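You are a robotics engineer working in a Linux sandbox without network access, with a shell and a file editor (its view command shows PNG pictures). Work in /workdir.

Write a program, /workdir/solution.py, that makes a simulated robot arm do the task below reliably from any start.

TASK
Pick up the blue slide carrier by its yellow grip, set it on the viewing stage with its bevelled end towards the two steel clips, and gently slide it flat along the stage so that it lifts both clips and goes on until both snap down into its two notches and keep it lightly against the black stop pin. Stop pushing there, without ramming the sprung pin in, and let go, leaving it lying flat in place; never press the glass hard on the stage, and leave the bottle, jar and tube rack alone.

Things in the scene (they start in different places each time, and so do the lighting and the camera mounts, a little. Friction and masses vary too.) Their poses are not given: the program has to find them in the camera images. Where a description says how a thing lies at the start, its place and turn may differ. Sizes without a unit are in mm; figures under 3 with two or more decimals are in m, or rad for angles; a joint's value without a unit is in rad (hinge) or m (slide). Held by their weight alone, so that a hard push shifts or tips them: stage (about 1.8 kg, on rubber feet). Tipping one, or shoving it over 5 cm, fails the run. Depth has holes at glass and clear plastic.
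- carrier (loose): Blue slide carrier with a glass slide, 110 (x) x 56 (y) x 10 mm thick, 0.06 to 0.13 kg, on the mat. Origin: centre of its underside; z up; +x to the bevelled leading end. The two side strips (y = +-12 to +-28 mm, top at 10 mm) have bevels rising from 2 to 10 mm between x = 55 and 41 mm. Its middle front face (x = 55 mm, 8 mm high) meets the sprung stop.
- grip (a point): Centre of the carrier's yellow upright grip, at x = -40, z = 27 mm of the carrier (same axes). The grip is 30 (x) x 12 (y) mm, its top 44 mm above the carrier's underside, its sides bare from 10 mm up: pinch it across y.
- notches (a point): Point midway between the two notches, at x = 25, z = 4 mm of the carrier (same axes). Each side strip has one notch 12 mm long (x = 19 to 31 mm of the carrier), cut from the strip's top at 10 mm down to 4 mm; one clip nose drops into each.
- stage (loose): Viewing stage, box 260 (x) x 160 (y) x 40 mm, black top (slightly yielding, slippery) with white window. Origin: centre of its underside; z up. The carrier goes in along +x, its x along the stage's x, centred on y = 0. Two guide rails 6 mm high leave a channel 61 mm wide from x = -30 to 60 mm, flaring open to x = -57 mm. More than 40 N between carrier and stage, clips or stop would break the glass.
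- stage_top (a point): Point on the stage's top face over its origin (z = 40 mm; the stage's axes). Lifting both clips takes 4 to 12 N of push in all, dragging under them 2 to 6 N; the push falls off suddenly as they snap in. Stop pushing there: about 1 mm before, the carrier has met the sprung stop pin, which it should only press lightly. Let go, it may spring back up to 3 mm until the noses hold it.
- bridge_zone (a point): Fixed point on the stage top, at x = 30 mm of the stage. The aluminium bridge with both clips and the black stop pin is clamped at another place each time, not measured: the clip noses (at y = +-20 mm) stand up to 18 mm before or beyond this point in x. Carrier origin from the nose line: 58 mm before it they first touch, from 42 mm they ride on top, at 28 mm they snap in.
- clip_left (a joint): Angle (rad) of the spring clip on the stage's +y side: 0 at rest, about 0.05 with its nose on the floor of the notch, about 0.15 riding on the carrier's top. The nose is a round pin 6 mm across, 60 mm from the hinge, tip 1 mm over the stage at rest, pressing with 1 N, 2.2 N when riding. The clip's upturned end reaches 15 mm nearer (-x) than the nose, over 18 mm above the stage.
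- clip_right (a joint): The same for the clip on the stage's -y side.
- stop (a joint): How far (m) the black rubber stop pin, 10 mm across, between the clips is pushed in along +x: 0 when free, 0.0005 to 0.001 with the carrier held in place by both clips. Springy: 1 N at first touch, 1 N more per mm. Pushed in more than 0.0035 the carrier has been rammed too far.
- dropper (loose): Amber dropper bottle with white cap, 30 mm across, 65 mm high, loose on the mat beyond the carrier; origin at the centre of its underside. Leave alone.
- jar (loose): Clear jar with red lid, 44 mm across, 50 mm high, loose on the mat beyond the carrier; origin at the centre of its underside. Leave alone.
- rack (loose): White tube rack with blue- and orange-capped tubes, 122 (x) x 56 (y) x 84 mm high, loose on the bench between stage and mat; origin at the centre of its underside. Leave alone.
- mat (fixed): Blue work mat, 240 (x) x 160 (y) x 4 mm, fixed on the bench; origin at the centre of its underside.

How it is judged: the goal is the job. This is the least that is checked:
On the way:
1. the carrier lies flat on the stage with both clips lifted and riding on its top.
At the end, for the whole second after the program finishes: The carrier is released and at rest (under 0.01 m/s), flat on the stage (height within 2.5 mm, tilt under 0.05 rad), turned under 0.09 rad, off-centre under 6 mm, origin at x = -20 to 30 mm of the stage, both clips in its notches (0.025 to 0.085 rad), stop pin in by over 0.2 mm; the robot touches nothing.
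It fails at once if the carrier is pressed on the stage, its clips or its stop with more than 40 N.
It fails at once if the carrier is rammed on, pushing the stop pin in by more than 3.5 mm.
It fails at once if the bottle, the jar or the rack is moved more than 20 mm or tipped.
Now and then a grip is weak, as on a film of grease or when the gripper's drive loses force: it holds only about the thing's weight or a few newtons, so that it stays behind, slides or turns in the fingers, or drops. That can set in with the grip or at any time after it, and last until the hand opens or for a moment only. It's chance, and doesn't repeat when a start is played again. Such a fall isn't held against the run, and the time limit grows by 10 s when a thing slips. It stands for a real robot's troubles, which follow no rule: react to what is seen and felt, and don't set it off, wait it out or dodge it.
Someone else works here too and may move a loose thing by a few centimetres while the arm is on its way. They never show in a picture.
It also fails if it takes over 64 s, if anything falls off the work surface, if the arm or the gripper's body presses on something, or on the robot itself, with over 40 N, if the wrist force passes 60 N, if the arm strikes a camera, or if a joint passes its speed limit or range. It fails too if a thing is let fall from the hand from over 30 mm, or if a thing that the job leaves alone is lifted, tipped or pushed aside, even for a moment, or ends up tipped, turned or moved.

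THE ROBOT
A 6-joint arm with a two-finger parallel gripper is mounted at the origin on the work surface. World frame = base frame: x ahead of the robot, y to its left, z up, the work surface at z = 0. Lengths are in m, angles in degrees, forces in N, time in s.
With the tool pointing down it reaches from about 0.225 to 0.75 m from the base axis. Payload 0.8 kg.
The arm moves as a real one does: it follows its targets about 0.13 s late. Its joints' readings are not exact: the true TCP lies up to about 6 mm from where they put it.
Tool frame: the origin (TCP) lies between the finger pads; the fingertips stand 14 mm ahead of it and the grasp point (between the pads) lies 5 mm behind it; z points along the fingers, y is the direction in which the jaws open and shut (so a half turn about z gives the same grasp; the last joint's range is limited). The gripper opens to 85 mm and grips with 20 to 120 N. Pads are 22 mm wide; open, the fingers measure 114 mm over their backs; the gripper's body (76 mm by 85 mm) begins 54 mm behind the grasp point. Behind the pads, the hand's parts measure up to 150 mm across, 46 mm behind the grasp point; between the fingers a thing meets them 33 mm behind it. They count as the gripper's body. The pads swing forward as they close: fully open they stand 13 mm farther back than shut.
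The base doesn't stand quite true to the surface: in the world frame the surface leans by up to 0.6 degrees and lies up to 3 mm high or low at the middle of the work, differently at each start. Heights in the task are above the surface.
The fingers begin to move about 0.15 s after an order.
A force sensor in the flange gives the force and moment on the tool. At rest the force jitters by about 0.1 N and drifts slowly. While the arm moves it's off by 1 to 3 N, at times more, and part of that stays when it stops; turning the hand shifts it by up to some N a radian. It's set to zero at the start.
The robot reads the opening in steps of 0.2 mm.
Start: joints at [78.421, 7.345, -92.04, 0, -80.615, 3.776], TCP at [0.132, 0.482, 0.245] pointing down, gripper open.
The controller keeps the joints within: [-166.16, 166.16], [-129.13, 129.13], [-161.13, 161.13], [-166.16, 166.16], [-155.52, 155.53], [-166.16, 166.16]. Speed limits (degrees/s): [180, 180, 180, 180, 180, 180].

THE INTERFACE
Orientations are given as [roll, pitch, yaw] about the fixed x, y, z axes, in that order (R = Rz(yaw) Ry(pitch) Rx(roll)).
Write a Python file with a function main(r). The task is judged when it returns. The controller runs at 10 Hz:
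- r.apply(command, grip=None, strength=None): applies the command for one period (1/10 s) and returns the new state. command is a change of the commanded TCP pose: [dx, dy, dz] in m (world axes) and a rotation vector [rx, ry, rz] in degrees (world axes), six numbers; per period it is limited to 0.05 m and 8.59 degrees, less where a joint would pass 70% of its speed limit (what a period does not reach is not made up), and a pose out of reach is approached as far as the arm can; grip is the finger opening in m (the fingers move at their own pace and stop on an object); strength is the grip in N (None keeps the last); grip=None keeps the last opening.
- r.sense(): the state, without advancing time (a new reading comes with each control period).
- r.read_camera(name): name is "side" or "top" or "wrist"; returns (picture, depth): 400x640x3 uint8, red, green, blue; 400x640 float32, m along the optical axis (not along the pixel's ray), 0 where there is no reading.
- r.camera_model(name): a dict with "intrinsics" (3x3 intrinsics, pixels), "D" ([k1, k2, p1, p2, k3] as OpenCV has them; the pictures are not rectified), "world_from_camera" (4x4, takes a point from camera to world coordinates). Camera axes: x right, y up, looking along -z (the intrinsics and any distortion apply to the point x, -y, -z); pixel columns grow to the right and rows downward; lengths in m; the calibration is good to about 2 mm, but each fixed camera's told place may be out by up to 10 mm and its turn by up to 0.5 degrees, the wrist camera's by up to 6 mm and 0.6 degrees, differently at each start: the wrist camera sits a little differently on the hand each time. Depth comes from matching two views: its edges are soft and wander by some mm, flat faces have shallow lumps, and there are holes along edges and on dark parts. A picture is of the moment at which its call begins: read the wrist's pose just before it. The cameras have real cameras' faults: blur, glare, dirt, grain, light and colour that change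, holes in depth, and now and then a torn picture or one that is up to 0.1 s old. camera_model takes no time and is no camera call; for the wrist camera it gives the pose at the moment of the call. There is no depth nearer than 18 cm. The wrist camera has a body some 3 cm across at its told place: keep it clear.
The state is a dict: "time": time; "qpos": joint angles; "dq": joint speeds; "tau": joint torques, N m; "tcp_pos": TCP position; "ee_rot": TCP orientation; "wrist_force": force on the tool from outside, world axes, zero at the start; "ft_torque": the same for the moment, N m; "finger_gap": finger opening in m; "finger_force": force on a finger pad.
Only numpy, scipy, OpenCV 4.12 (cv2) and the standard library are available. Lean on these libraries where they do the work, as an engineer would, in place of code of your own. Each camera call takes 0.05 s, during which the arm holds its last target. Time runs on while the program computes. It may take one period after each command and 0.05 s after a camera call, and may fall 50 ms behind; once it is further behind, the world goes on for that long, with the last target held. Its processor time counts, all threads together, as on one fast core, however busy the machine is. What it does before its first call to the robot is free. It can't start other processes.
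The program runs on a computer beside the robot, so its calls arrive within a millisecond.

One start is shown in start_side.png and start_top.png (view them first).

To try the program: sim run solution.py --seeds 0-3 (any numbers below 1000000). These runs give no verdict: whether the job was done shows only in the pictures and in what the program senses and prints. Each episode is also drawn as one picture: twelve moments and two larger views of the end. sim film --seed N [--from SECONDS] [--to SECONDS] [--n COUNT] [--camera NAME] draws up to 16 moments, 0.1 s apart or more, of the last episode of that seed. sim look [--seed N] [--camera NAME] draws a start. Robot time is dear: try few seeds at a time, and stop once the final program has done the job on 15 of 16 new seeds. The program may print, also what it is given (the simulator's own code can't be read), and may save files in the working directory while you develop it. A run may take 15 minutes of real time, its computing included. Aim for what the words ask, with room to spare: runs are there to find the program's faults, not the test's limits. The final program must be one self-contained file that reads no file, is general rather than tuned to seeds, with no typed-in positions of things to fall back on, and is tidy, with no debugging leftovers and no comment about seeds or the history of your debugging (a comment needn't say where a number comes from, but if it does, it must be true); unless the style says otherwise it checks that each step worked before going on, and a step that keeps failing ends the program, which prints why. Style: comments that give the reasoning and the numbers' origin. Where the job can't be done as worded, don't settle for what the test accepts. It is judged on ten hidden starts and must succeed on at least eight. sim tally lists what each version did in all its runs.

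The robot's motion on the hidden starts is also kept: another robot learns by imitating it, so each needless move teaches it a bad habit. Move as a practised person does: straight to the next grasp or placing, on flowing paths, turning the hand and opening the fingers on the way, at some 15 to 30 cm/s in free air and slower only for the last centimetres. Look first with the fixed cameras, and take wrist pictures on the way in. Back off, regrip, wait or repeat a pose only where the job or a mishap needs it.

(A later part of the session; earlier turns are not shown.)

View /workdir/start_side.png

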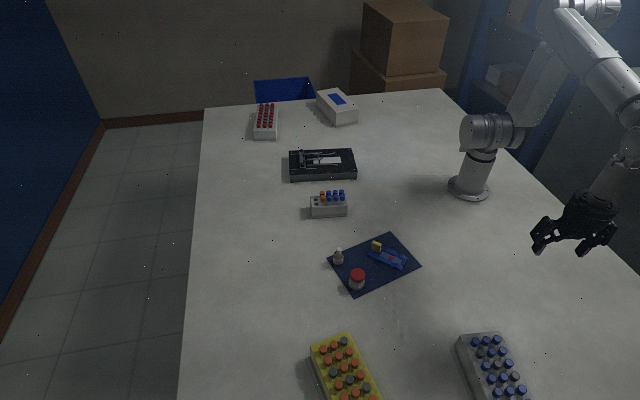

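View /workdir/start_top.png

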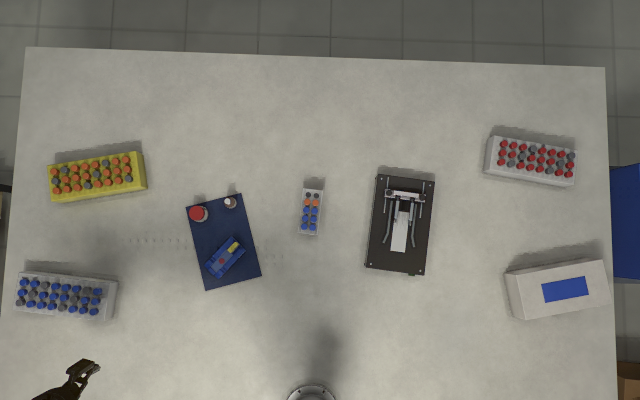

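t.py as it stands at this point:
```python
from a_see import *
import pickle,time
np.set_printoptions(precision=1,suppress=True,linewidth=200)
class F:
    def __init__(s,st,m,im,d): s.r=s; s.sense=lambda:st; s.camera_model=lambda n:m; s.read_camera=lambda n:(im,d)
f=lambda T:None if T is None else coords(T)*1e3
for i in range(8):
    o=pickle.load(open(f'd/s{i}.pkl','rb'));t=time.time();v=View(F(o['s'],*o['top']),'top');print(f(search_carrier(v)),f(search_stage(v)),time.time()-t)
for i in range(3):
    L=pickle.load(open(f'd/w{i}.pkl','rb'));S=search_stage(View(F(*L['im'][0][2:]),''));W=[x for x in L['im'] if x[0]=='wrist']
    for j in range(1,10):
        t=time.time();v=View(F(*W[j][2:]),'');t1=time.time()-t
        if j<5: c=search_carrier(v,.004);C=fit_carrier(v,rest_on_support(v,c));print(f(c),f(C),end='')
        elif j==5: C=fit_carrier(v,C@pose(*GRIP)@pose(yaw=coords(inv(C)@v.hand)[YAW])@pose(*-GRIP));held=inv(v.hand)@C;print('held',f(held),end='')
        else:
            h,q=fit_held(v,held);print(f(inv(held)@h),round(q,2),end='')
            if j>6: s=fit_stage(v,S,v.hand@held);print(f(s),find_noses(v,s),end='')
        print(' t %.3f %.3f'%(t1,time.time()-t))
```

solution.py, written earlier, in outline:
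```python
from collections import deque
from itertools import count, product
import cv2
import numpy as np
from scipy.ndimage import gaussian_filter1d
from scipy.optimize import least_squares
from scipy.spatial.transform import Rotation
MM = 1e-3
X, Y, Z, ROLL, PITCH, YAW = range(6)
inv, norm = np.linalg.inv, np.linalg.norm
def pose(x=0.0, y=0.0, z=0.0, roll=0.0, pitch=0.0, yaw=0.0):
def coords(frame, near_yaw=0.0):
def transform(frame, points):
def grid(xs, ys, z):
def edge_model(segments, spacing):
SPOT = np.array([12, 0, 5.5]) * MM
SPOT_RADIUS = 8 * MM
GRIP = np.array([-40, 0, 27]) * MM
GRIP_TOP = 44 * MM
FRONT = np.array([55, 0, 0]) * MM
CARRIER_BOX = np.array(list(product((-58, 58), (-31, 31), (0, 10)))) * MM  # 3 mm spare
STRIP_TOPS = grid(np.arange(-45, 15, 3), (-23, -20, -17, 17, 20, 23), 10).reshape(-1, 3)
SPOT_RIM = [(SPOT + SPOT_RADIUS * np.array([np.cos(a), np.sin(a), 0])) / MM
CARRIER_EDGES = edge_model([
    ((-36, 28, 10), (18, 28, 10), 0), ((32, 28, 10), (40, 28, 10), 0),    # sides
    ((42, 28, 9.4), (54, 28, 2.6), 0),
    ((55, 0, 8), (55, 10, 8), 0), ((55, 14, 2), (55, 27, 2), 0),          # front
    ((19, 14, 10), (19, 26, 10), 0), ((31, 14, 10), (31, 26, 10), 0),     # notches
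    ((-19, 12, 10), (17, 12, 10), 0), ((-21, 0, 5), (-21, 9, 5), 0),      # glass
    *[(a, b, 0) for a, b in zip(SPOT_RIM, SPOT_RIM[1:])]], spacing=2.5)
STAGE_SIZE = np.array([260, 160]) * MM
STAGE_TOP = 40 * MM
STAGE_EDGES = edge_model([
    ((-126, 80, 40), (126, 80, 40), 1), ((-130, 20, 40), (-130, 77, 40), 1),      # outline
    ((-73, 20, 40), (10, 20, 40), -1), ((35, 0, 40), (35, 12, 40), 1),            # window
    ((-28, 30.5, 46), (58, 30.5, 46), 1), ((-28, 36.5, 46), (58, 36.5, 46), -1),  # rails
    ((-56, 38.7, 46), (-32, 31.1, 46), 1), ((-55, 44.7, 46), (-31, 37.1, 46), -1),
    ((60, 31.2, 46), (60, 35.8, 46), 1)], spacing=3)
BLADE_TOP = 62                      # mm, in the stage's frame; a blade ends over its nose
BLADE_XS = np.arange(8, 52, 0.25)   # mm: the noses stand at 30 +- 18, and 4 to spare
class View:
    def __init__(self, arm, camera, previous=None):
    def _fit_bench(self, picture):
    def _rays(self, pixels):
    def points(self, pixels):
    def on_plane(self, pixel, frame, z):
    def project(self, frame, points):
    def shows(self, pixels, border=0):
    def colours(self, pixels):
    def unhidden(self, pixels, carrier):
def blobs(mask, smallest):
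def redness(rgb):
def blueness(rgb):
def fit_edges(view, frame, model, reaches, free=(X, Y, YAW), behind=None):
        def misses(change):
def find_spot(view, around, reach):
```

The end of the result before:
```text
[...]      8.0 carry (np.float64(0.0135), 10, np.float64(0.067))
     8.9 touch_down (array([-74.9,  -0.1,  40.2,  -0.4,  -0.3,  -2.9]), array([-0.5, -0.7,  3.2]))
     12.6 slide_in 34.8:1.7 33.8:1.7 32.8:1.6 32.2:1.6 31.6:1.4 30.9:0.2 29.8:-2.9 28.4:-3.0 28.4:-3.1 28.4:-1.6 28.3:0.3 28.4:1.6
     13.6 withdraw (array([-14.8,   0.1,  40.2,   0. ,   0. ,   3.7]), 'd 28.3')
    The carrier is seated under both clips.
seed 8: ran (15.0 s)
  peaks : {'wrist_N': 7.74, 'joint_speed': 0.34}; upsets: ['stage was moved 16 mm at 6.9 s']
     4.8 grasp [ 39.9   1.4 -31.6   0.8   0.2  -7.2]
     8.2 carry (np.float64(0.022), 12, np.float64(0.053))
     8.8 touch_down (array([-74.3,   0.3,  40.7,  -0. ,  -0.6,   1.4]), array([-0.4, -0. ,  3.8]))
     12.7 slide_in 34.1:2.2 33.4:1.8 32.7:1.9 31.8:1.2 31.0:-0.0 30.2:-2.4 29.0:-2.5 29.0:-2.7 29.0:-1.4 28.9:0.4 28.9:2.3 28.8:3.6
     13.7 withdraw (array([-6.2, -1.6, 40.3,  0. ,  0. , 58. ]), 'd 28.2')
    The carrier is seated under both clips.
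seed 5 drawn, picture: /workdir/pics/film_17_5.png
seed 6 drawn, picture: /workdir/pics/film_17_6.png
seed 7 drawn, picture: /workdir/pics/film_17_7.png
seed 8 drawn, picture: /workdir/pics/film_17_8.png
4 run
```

```bash
cd /workdir; cat > off.py <<'E'
from solution import *
import pickle
np.set_printoptions(precision=1,suppress=True,linewidth=220)
class F:
    def __init__(s,x): s.r=s; s.sense=lambda:x[2]; s.camera_model=lambda n:x[3]; s.read_camera=lambda n:x[4]
f=lambda T:None if T is None else coords(T)*1e3
def load(i):
    L=pickle.load(open(f'd/r{i}.pkl','rb'));V=[];v=None
    for x in L:
        if x[0]=='c': v=View(F(x),x[1],v);v.st=x[2];v.t=x[2]['time'];v.name=x[1];V.append(v)
    return L,V
def img(v): return np.clip(v.rgb**.7*215,0,255).astype(np.uint8)[...,::-1].copy()
E
cat > t.py <<'E'
from off import *
R=[]
for i in (6,8):
    L,V=load(i);row=[]
    for t in ((7.4,7.9,12.2,13.8,14.5) if i==6 else (7.2,7.6,9.2,11.5,13.7)):
        v=min(V,key=lambda v:abs(v.t-t));row.append(cv2.resize(img(v)[:250,235:360],None,fx=3,fy=3,interpolation=cv2.INTER_CUBIC))
    R.append(np.hstack(row))
cv2.imwrite('pics/m.png',np.vstack(R))
L,V=load(8)
for x in L:
    if x[0]=='a' and x[3]['time']>8.5:
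        o=x[3];H=hand_pose(o);Rr=H[:3,:3];print('%.2f'%o['time'],f(inv(V[-1].hand)@H),o['wrist_force']@Rr,o['ft_torque']@Rr*100,round(o['finger_gap']*1e3))
E
python3 t.py
```

View /workdir/pics/m.png

```text
8.60 [-69.    0.7 -54.4  -0.2  -0.2   1.3] [-1.1  4.3  0.1] [ 0.4  3.  -5.1] 11
8.70 [-69.1   0.7 -54.8  -0.1   0.1   1.2] [-0.7  4.4  0.5] [ 1.   1.1 -5.9] 11
8.80 [-69.    0.7 -54.9  -0.1  -0.1   1.2] [-1.1  4.3  2.9] [ 4.6 15.2 -4.8] 11
8.90 [-68.9   0.7 -54.9  -0.1  -0.2   1.2] [-2.   4.5  8. ] [ 7.7 31.9 -4.2] 11
9.00 [-67.7   1.  -54.9   0.1  -0.9   1.3] [-1.8  3.8  6.7] [15.4 34.9 -3.1] 11
9.10 [-65.    1.5 -54.9   0.2  -1.1   2.1] [-2.1  4.   5.7] [14.6 32.2 -3.8] 11
9.20 [-61.1   1.7 -55.    0.3  -0.8   2.3] [-2.7  4.5  4.6] [15.9 27.2 -2.2] 11
9.35 [-55.7   1.6 -55.    0.1  -0.5   2.1] [-2.2  5.2  5. ] [18.1 27.2 -3.3] 11
9.45 [-52.1   1.3 -55.    0.   -0.1   1.9] [-2.9  5.   3.7] [14.6 23.3 -3.1] 11
9.55 [-47.6   1.1 -55.   -0.    0.2   1.3] [-2.4  5.6  2.9] [12.8 18.3 -4.1] 11
9.65 [-43.1   0.8 -55.1  -0.1   0.3   0.9] [-2.3  4.4  3.8] [13.5 18.2 -3.6] 11
9.75 [-39.1   0.6 -55.1  -0.    0.5   0.5] [-1.1  4.3  2.9] [10.2 14.7 -4.8] 11
9.90 [-35.1   0.5 -55.1  -0.1   0.6   0.3] [-1.3  4.4  2.5] [ 9.1 12.5 -4.6] 11
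10.00 [-33.3   0.4 -55.1  -0.1   0.8   0.3] [-1.8  4.4  1. ] [ 4.6  6.8 -4. ] 11
10.10 [-31.1   0.4 -55.1  -0.1   0.8   0.3] [-1.9  5.   1. ] [ 4.4  5.7 -4.4] 11
10.20 [-29.3   0.4 -55.1  -0.2   1.5   0.2] [-3.7  4.2  2.7] [ 8.8 48.8 -4.2] 11
10.30 [-28.1   0.4 -55.1  -0.3   3.8   0.2] [-5.4  4.1  3.3] [ 7.6 70.  -4.3] 11
10.45 [-25.3   0.5 -55.1   0.    2.4   0.1] [-5.7  4.1  2.6] [ 8.2 78.  -3.4] 11
10.55 [-23.6   0.5 -55.1   0.    2.4   0.1] [-6.   4.3  1.8] [ 9.  85.3 -4.4] 11
10.65 [-21.6   0.5 -55.1   0.    2.2   0.1] [-6.1  4.4  2.4] [ 8.4 91.3 -4.1] 11
10.75 [-19.6   0.5 -55.1   0.    2.4   0. ] [-5.9  4.2  1.8] [ 9.1 94.5 -5.4] 11
10.85 [-17.7   0.4 -55.1  -0.1   2.7   0.1] [-6.9  3.9  1.9] [10.7 98.7 -4.3] 11
11.00 [-15.    0.5 -55.1   0.1   1.9  -0. ] [-4.5  5.1  0.9] [ 8.6 62.8 -6.9] 11
11.10 [-12.8   0.5 -55.1   0.4   0.2  -0. ] [-2.7  4.5 -2.2] [ 5.5 45.6 -5.3] 11
11.20 [-11.    0.5 -55.1   0.3   0.5  -0.1] [-3.   5.2 -1.7] [ 5.9 44.7 -6. ] 11
11.30 [ -9.3   0.5 -55.1   0.3   0.5  -0.1] [-2.7  4.7 -1.6] [ 5.5 43.5 -5. ] 11
11.40 [ -8.    0.5 -55.1   0.3   0.5  -0.1] [-2.6  4.4 -2.4] [ 5.1 42.7 -5.3] 11
11.55 [ -6.7   0.5 -55.1   0.3   0.4  -0.1] [-2.9  3.9 -2.4] [ 5.1 41.4 -4.4] 11
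11.65 [ -6.1   0.4 -55.1   0.3   0.4  -0.1] [-2.6  4.1 -2.3] [ 5.7 41.5 -3.5] 11
11.75 [ -5.3   0.4 -55.2   0.1   0.2   0.1] [-2.6  4.3 -1.5] [ 6.  36.3 -4.4] 11
11.85 [ -4.5   0.4 -55.2   0.1  -0.4   0.1] [-2.   4.3 -1.8] [ 5.8 23.8 -4.3] 11
11.95 [ -3.7   0.4 -55.2   0.1  -1.    0.1] [-0.7  3.9 -2.1] [ 7.5  8.4 -3.6] 11
12.05 [ -2.9   0.4 -55.2   0.1  -1.9   0.1] [ 1.7  4.3 -3.8] [  5.5 -34.2  -4.7] 11
12.15 [ -1.8   0.3 -55.1  -0.1  -3.5   0.4] [ 1.7  4.6 -3.1] [  5.  -44.4  -2. ] 11
12.25 [ -1.7   0.3 -55.2  -0.3  -2.3   0.5] [ 2.   4.5 -1.4] [ 10.7 -40.1  -3.5] 11
12.35 [ -1.7   0.3 -55.2  -0.5  -1.3   0.6] [0.6 4.9 1.3] [ 14.3 -17.   -2.7] 11
12.45 [ -1.6   0.2 -55.3  -0.7  -0.2   0.6] [-1.1  4.3  3.6] [17.   9.7 -1.6] 11
12.55 [ -1.5   0.2 -55.3  -0.6   0.8   0.4] [-3.1  4.1  5.6] [16.5 39.2 -2.1] 11
12.65 [ -1.5   0.2 -55.3  -0.5   1.7   0.3] [-4.4  3.9  6.5] [17.5 59.1 -0.4] 11
12.75 [ -1.4   0.3 -55.3  -0.5   2.4   0.2] [-4.8  3.9  6.6] [17.5 67.9 -1.2] 11
12.85 [ -1.1   0.3 -55.6  -0.4   2.1   0.2] [-0.7  4.3  0.4] [ 0.4 -2.5 -5.8] 17
12.95 [ -1.    0.2 -56.2  -0.4   1.9   0.1] [-0.9  5.  -0.2] [ 0.1 -1.7 -6.3] 32
13.05 [ -1.    0.2 -56.   -0.4   2.    0. ] [-0.7  4.4 -1.3] [-0.6 -1.8 -5.4] 45
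13.15 [ -1.6   0.1 -49.6  -0.9   4.7  -0.1] [-0.4  4.4 -1.2] [-0.7  0.6 -5.1] 45
13.25 [ -0.8   0.  -34.4  -0.7   2.7   0. ] [-0.7  4.8 -0.9] [-0.7 -1.7 -5.2] 45
13.35 [  0.4   0.1 -19.4  -0.   -1.3   0. ] [-0.9  3.9 -0.1] [-0.8 -0.7 -4. ] 45
13.45 [ 0.4  0.1 -9.4  0.3 -1.7 -0.1] [-0.7  4.6  0.5] [-0.2  0.5 -6.6] 45
13.55 [ 0.2  0.  -3.3  0.1 -0.7 -0. ] [-0.2  4.3  0. ] [ 0.1  0.6 -6.2] 45
13.65 [-0. -0.  0.  0.  0.  0.] [-0.7  5.2 -0.1] [-1.6 -1.1 -5.9] 45
```

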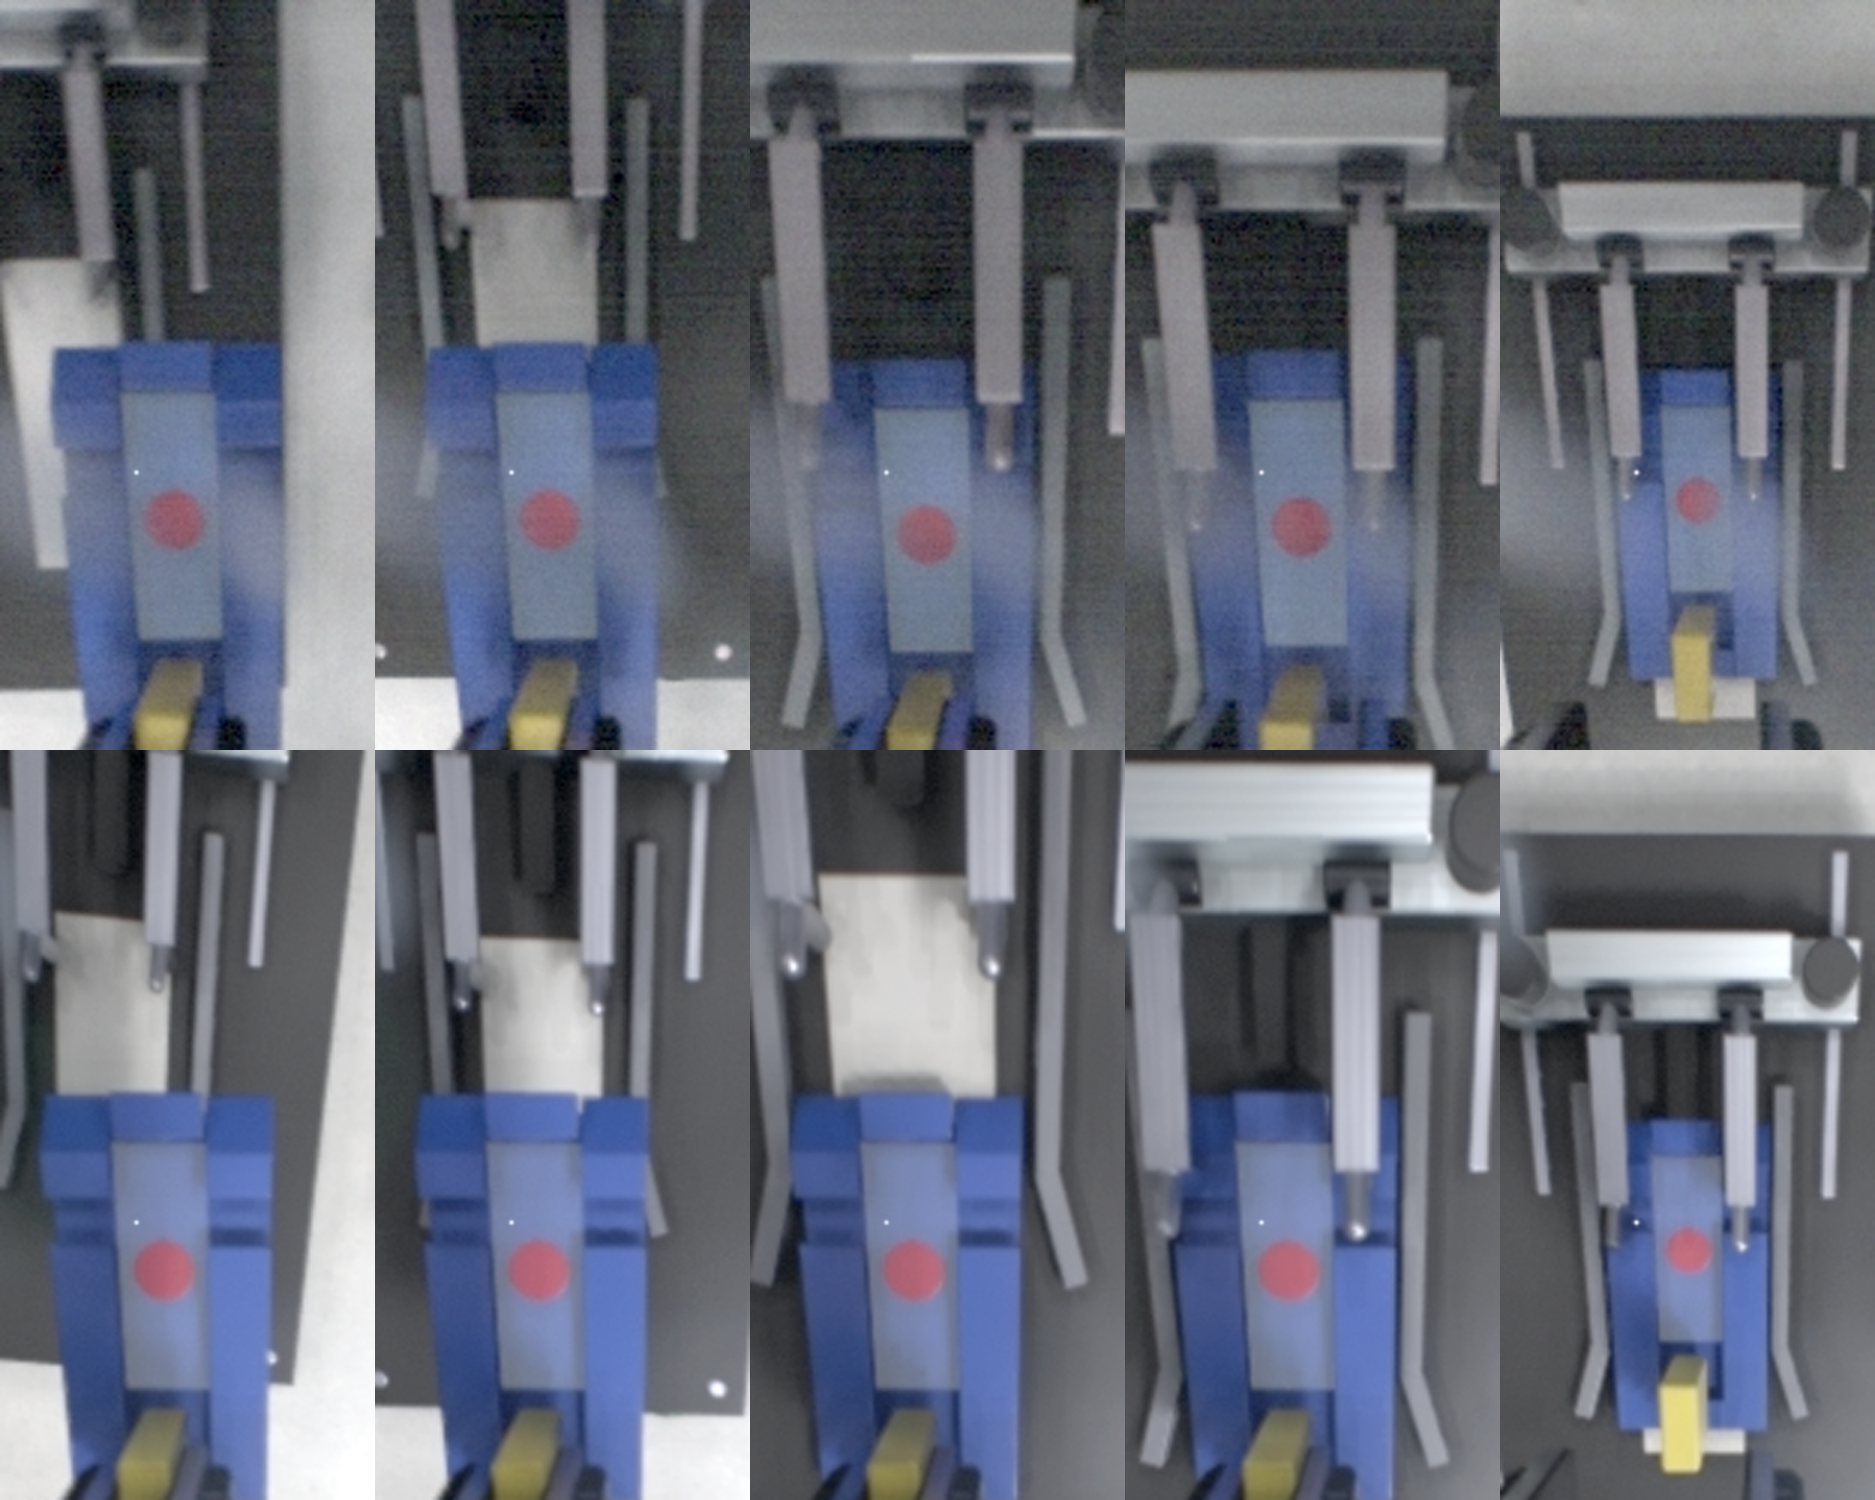

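```bash
cd /workdir; cat > t.py <<'E'
from off import *
for i in (6,8):
  L,V=load(i)
  print([(round(v.t,1),find_spot(v,np.array([292,178]),20).round(1).tolist()) for v in V if v.t>4.7])
L,V=load(6)
for x in L:
    if x[0]=='a' and x[3]['time']>9:
        o=x[3];H=hand_pose(o);Rr=H[:3,:3];print('%.2f'%o['time'],f(inv(V[-1].hand)@H),o['wrist_force']@Rr,o['ft_torque']@Rr*100,round(o['finger_gap']*1e3,1),round(o['finger_force'],1))
cv2.imwrite('pics/m.png',np.hstack([cv2.resize(img(v)[100:330,245:340],None,fx=3,fy=3,interpolation=cv2.INTER_CUBIC) for v in V if 9<v.t<13.5]))
E
python3 t.py
```

View /workdir/pics/m.png

```text
[(5.1, [292.8, 172.7]), (5.3, [292.7, 172.7]), (5.7, [292.9, 172.7]), (6.0, [292.8, 172.7]), (6.4, [292.7, 172.8]), (6.8, [292.7, 172.8]), (7.1, [293.0, 172.9]), (7.5, [293.0, 172.9]), (7.8, [293.0, 172.9]), (8.2, [293.0, 172.9]), (8.5, [293.0, 172.8]), (9.4, [293.1, 172.8]), (10.0, [293.1, 172.8]), (10.6, [293.3, 172.9]), (11.1, [294.0, 177.9]), (11.7, [293.8, 177.8]), (11.7, [293.8, 177.9]), (13.8, [293.3, 175.1]), (14.5, [299.4, 166.3])]
[(4.8, [289.1, 173.1]), (5.0, [289.1, 173.1]), (5.4, [289.2, 173.2]), (5.8, [289.2, 173.2]), (6.1, [289.1, 173.1]), (6.5, [289.1, 173.1]), (6.8, [289.0, 173.1]), (7.0, [289.1, 173.1]), (7.2, [289.2, 173.1]), (7.5, [289.2, 173.1]), (7.9, [289.2, 173.1]), (8.2, [289.3, 173.1]), (9.2, [289.2, 173.1]), (9.8, [289.2, 173.1]), (10.3, [289.1, 173.0]), (10.8, [289.2, 173.1]), (11.4, [289.2, 173.2]), (13.7, [297.5, 166.5])]
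9.05 [-77.7  -0.1 -55.7   0.1   0.3   2. ] [ 1.4 -2.8  1.1] [-14.    4.8  11. ] 10.8 61.1
9.15 [-77.7  -0.1 -55.8  -0.    0.4   2. ] [-0.3 -3.2  7.2] [-22.1  36.2  11.1] 10.8 61.8
9.25 [-76.7   0.3 -55.8   0.2   0.    2.6] [ 0.  -4.2  6.1] [-28.5  30.9  12. ] 10.8 61.8
9.35 [-74.    0.6 -55.8   0.4  -0.4   3.2] [ 0.5 -3.5  4.2] [-20.8  27.6  10.4] 10.8 61.7
9.45 [-69.9   0.5 -55.8   0.3  -0.2   3. ] [ 0.1 -3.5  3.9] [-17.   24.1  11.3] 10.8 61.7
9.60 [-64.2   0.2 -55.8   0.2   0.    2. ] [ 0.3 -2.9  4.7] [-12.2  24.6  10.9] 10.8 61.7
9.70 [-60.6  -0.1 -55.8  -0.1   0.4   1.7] [ 0.3 -3.1  3.4] [-11.8  20.3  10.4] 10.8 61.6
9.80 [-56.1  -0.2 -55.8  -0.1   0.4   1.4] [ 0.5 -3.1  3.5] [-11.4  17.4   9. ] 10.8 61.5
9.90 [-51.6  -0.3 -55.8  -0.1   0.6   1. ] [ 0.3 -2.5  2.7] [-14.7  13.    9.4] 10.8 61.4
10.00 [-47.2  -0.3 -55.9  -0.1   0.8   0.8] [ 0.5 -2.6  1.4] [-12.5   9.8   8.5] 10.8 61.4
10.15 [-41.8  -0.4 -55.9  -0.1   0.7   0.6] [ 1.  -3.4  2. ] [-17.3   9.2   8.8] 10.8 61.4
10.25 [-39.   -0.4 -55.9  -0.2   0.9   0.7] [ 1.4 -3.5  0.3] [-13.9   0.5  12.5] 10.8 61.2
10.35 [-35.9  -0.4 -55.9  -0.2   0.8   0.7] [ 0.6 -3.2 -0.4] [-13.9   2.   10.6] 10.8 61.0
10.45 [-33.5  -0.3 -55.9  -0.2   0.8   0.7] [ 1.  -2.9 -0.6] [-11.7  -0.7  10.9] 10.8 61.0
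10.55 [-31.4  -0.3 -55.9  -0.    0.7   0.6] [ 1.4 -3.  -0.6] [-11.8  -1.8  10.9] 11.6 19.7
10.70 [-29.1  -0.3 -55.9  -0.1   1.    0.6] [ 0.  -3.4  0.7] [-15.3  11.8   8.7] 11.8 7.5
10.80 [-27.4  -0.2 -55.8   0.    0.8   0.7] [ 0.4 -3.4 -0.1] [-17.1   9.9   9.6] 11.8 7.5
10.90 [-25.5  -0.2 -55.7  -0.1   1.2   0.6] [-2.3 -3.7  1.8] [-16.4  50.7  12. ] 10.8 62.3
11.00 [-24.3  -0.1 -55.7  -0.4   3.2   0.6] [-4.  -3.5  4.9] [-22.7  80.6  10.7] 10.8 62.5
11.10 [-22.3  -0.  -55.7  -0.2   2.9   0.7] [-4.5 -3.5  4.7] [-22.6  87.9   9.8] 10.8 62.5
11.25 [-19.9  -0.  -55.7  -0.3   3.2   0.7] [-4.1 -3.2  4.8] [-20.6  87.7  12. ] 10.8 62.5
11.35 [-18.5  -0.1 -55.7  -0.5   3.6   0.8] [-4.6 -3.4  4.7] [-19.4  93.4  11.6] 10.8 62.5
11.45 [-16.7  -0.1 -55.7  -0.6   4.    0.8] [-5.1 -3.1  4.5] [-17.   97.2   9.7] 10.8 62.5
11.55 [-14.8  -0.1 -55.7  -0.6   4.3   0.7] [-5.2 -3.1  4.2] [-15.7  99.4  10.5] 10.8 62.4
11.65 [-13.1  -0.1 -55.7  -0.7   4.7   0.7] [-5.7 -3.7  4.2] [-16.8 104.5  11.3] 10.8 62.5
11.85 [-10.4  -0.1 -55.6   0.    3.    0.2] [-1.  -2.9  0.9] [-17.   39.4   9.6] 10.6 62.1
11.95 [ -9.3  -0.1 -55.6   0.3   2.2  -0. ] [-1.2 -3.4 -0.3] [-16.3  39.8  10.2] 10.6 62.0
12.05 [ -8.   -0.2 -55.6   0.2   1.5  -0. ] [-1.4 -2.8 -0.1] [-16.8  42.4   8.4] 10.6 62.0
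12.15 [ -7.   -0.3 -55.7   0.2   0.9  -0.1] [-1.2 -3.4 -0.7] [-18.7  41.    9.6] 10.6 61.9
12.25 [ -6.3  -0.3 -55.7   0.2   0.5  -0. ] [-1.1 -3.7 -0.8] [-20.9  41.6   9.2] 10.6 61.9
12.35 [ -5.7  -0.2 -55.7   0.2   0.3   0.1] [-1. -4. -0.] [-22.4  43.1  11.2] 10.6 61.9
12.45 [ -5.1  -0.2 -55.7   0.2   0.4   0.1] [-1.2 -3.4 -0.1] [-20.3  42.6   9.4] 10.6 61.9
12.55 [ -4.6  -0.2 -55.7   0.1   0.4   0.2] [-0.4 -3.6  0.2] [-22.2  41.   13.4] 10.6 61.9
12.65 [ -4.1  -0.2 -55.7   0.1   0.4   0.2] [-0.8 -3.8 -0.3] [-20.9  39.8  12.1] 10.6 61.9
12.75 [ -3.6  -0.2 -55.7   0.1   0.3   0.2] [-0.9 -3.6 -0.6] [-21.   39.8  10.4] 10.6 61.9
12.85 [ -3.1  -0.2 -55.7   0.    0.3   0.2] [-1.2 -3.5 -0.5] [-19.6  40.4  10.5] 10.6 61.8
12.95 [ -2.7  -0.2 -55.7   0.1   0.2   0.2] [-0.9 -3.1  0.3] [-20.9  42.1   9.3] 10.6 61.9
13.05 [ -2.3  -0.2 -55.7   0.1   0.2   0.2] [-0.8 -3.1  0.2] [-19.4  44.2   9.8] 10.6 62.0
13.15 [ -1.8  -0.2 -55.8   0.1   0.1   0.3] [-0.9 -3.   0.7] [-22.1  44.7   9.3] 10.6 62.0
13.25 [ -1.4  -0.2 -55.7   0.1  -0.1   0.2] [-0.7 -3.4  1.2] [-25.1  40.   10.6] 10.6 62.1
13.35 [ -0.8  -0.2 -55.8   0.2  -0.5   0.3] [-0.2 -3.6  1.3] [-24.4  32.6  11.6] 10.6 62.1
13.45 [ -0.3  -0.2 -55.8   0.2  -0.8   0.2] [ 0.4 -3.4  1. ] [-24.2  21.9  10.7] 10.6 62.1
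13.55 [  0.2  -0.2 -55.8   0.3  -1.2   0.2] [ 1.2 -3.7  1. ] [-24.5   5.6  11.3] 10.6 62.0
13.65 [  0.4  -0.3 -55.9   0.1  -1.1   0.2] [ 1.8 -3.8  0.3] [-12.2  -4.8  13.4] 16.6 0.0
13.75 [  0.3  -0.4 -55.9   0.   -0.9   0.2] [ 1.8 -3.7  0.5] [-11.1  -4.5  13.4] 31.4 0.0
13.90 [ -0.2  -0.6 -55.7  -0.8   0.9   0.2] [ 1.6 -3.8 -0.4] [-11.6  -6.   13.7] 45.0 0.0
14.00 [ -1.2  -1.  -49.4  -2.2   4.4   0.3] [ 1.  -3.2 -2.2] [-10.8  -7.4  14. ] 45.0 0.0
14.10 [ -0.6  -0.6 -34.3  -1.3   2.5   0.4] [ 0.9 -3.4  0.3] [-10.3  -5.2  12.9] 45.0 0.0
14.20 [  0.5   0.  -19.5   0.4  -1.3   0.3] [ 2.  -3.   1.1] [-9.4 -6.5 11.2] 45.0 0.0
14.30 [ 0.4  0.1 -9.5  0.6 -1.5  0.1] [ 1.3 -3.   1.1] [-11.4  -2.6  10.2] 45.0 0.0
14.40 [ 0.1  0.  -3.4  0.3 -0.6  0.1] [ 1.  -3.5  0.1] [-11.3  -4.4  11.7] 45.0 0.0
14.50 [-0.  0.  0.  0.  0.  0.] [ 1.7 -3.5  0.2] [-11.   -4.7  12.7] 45.0 0.0
```

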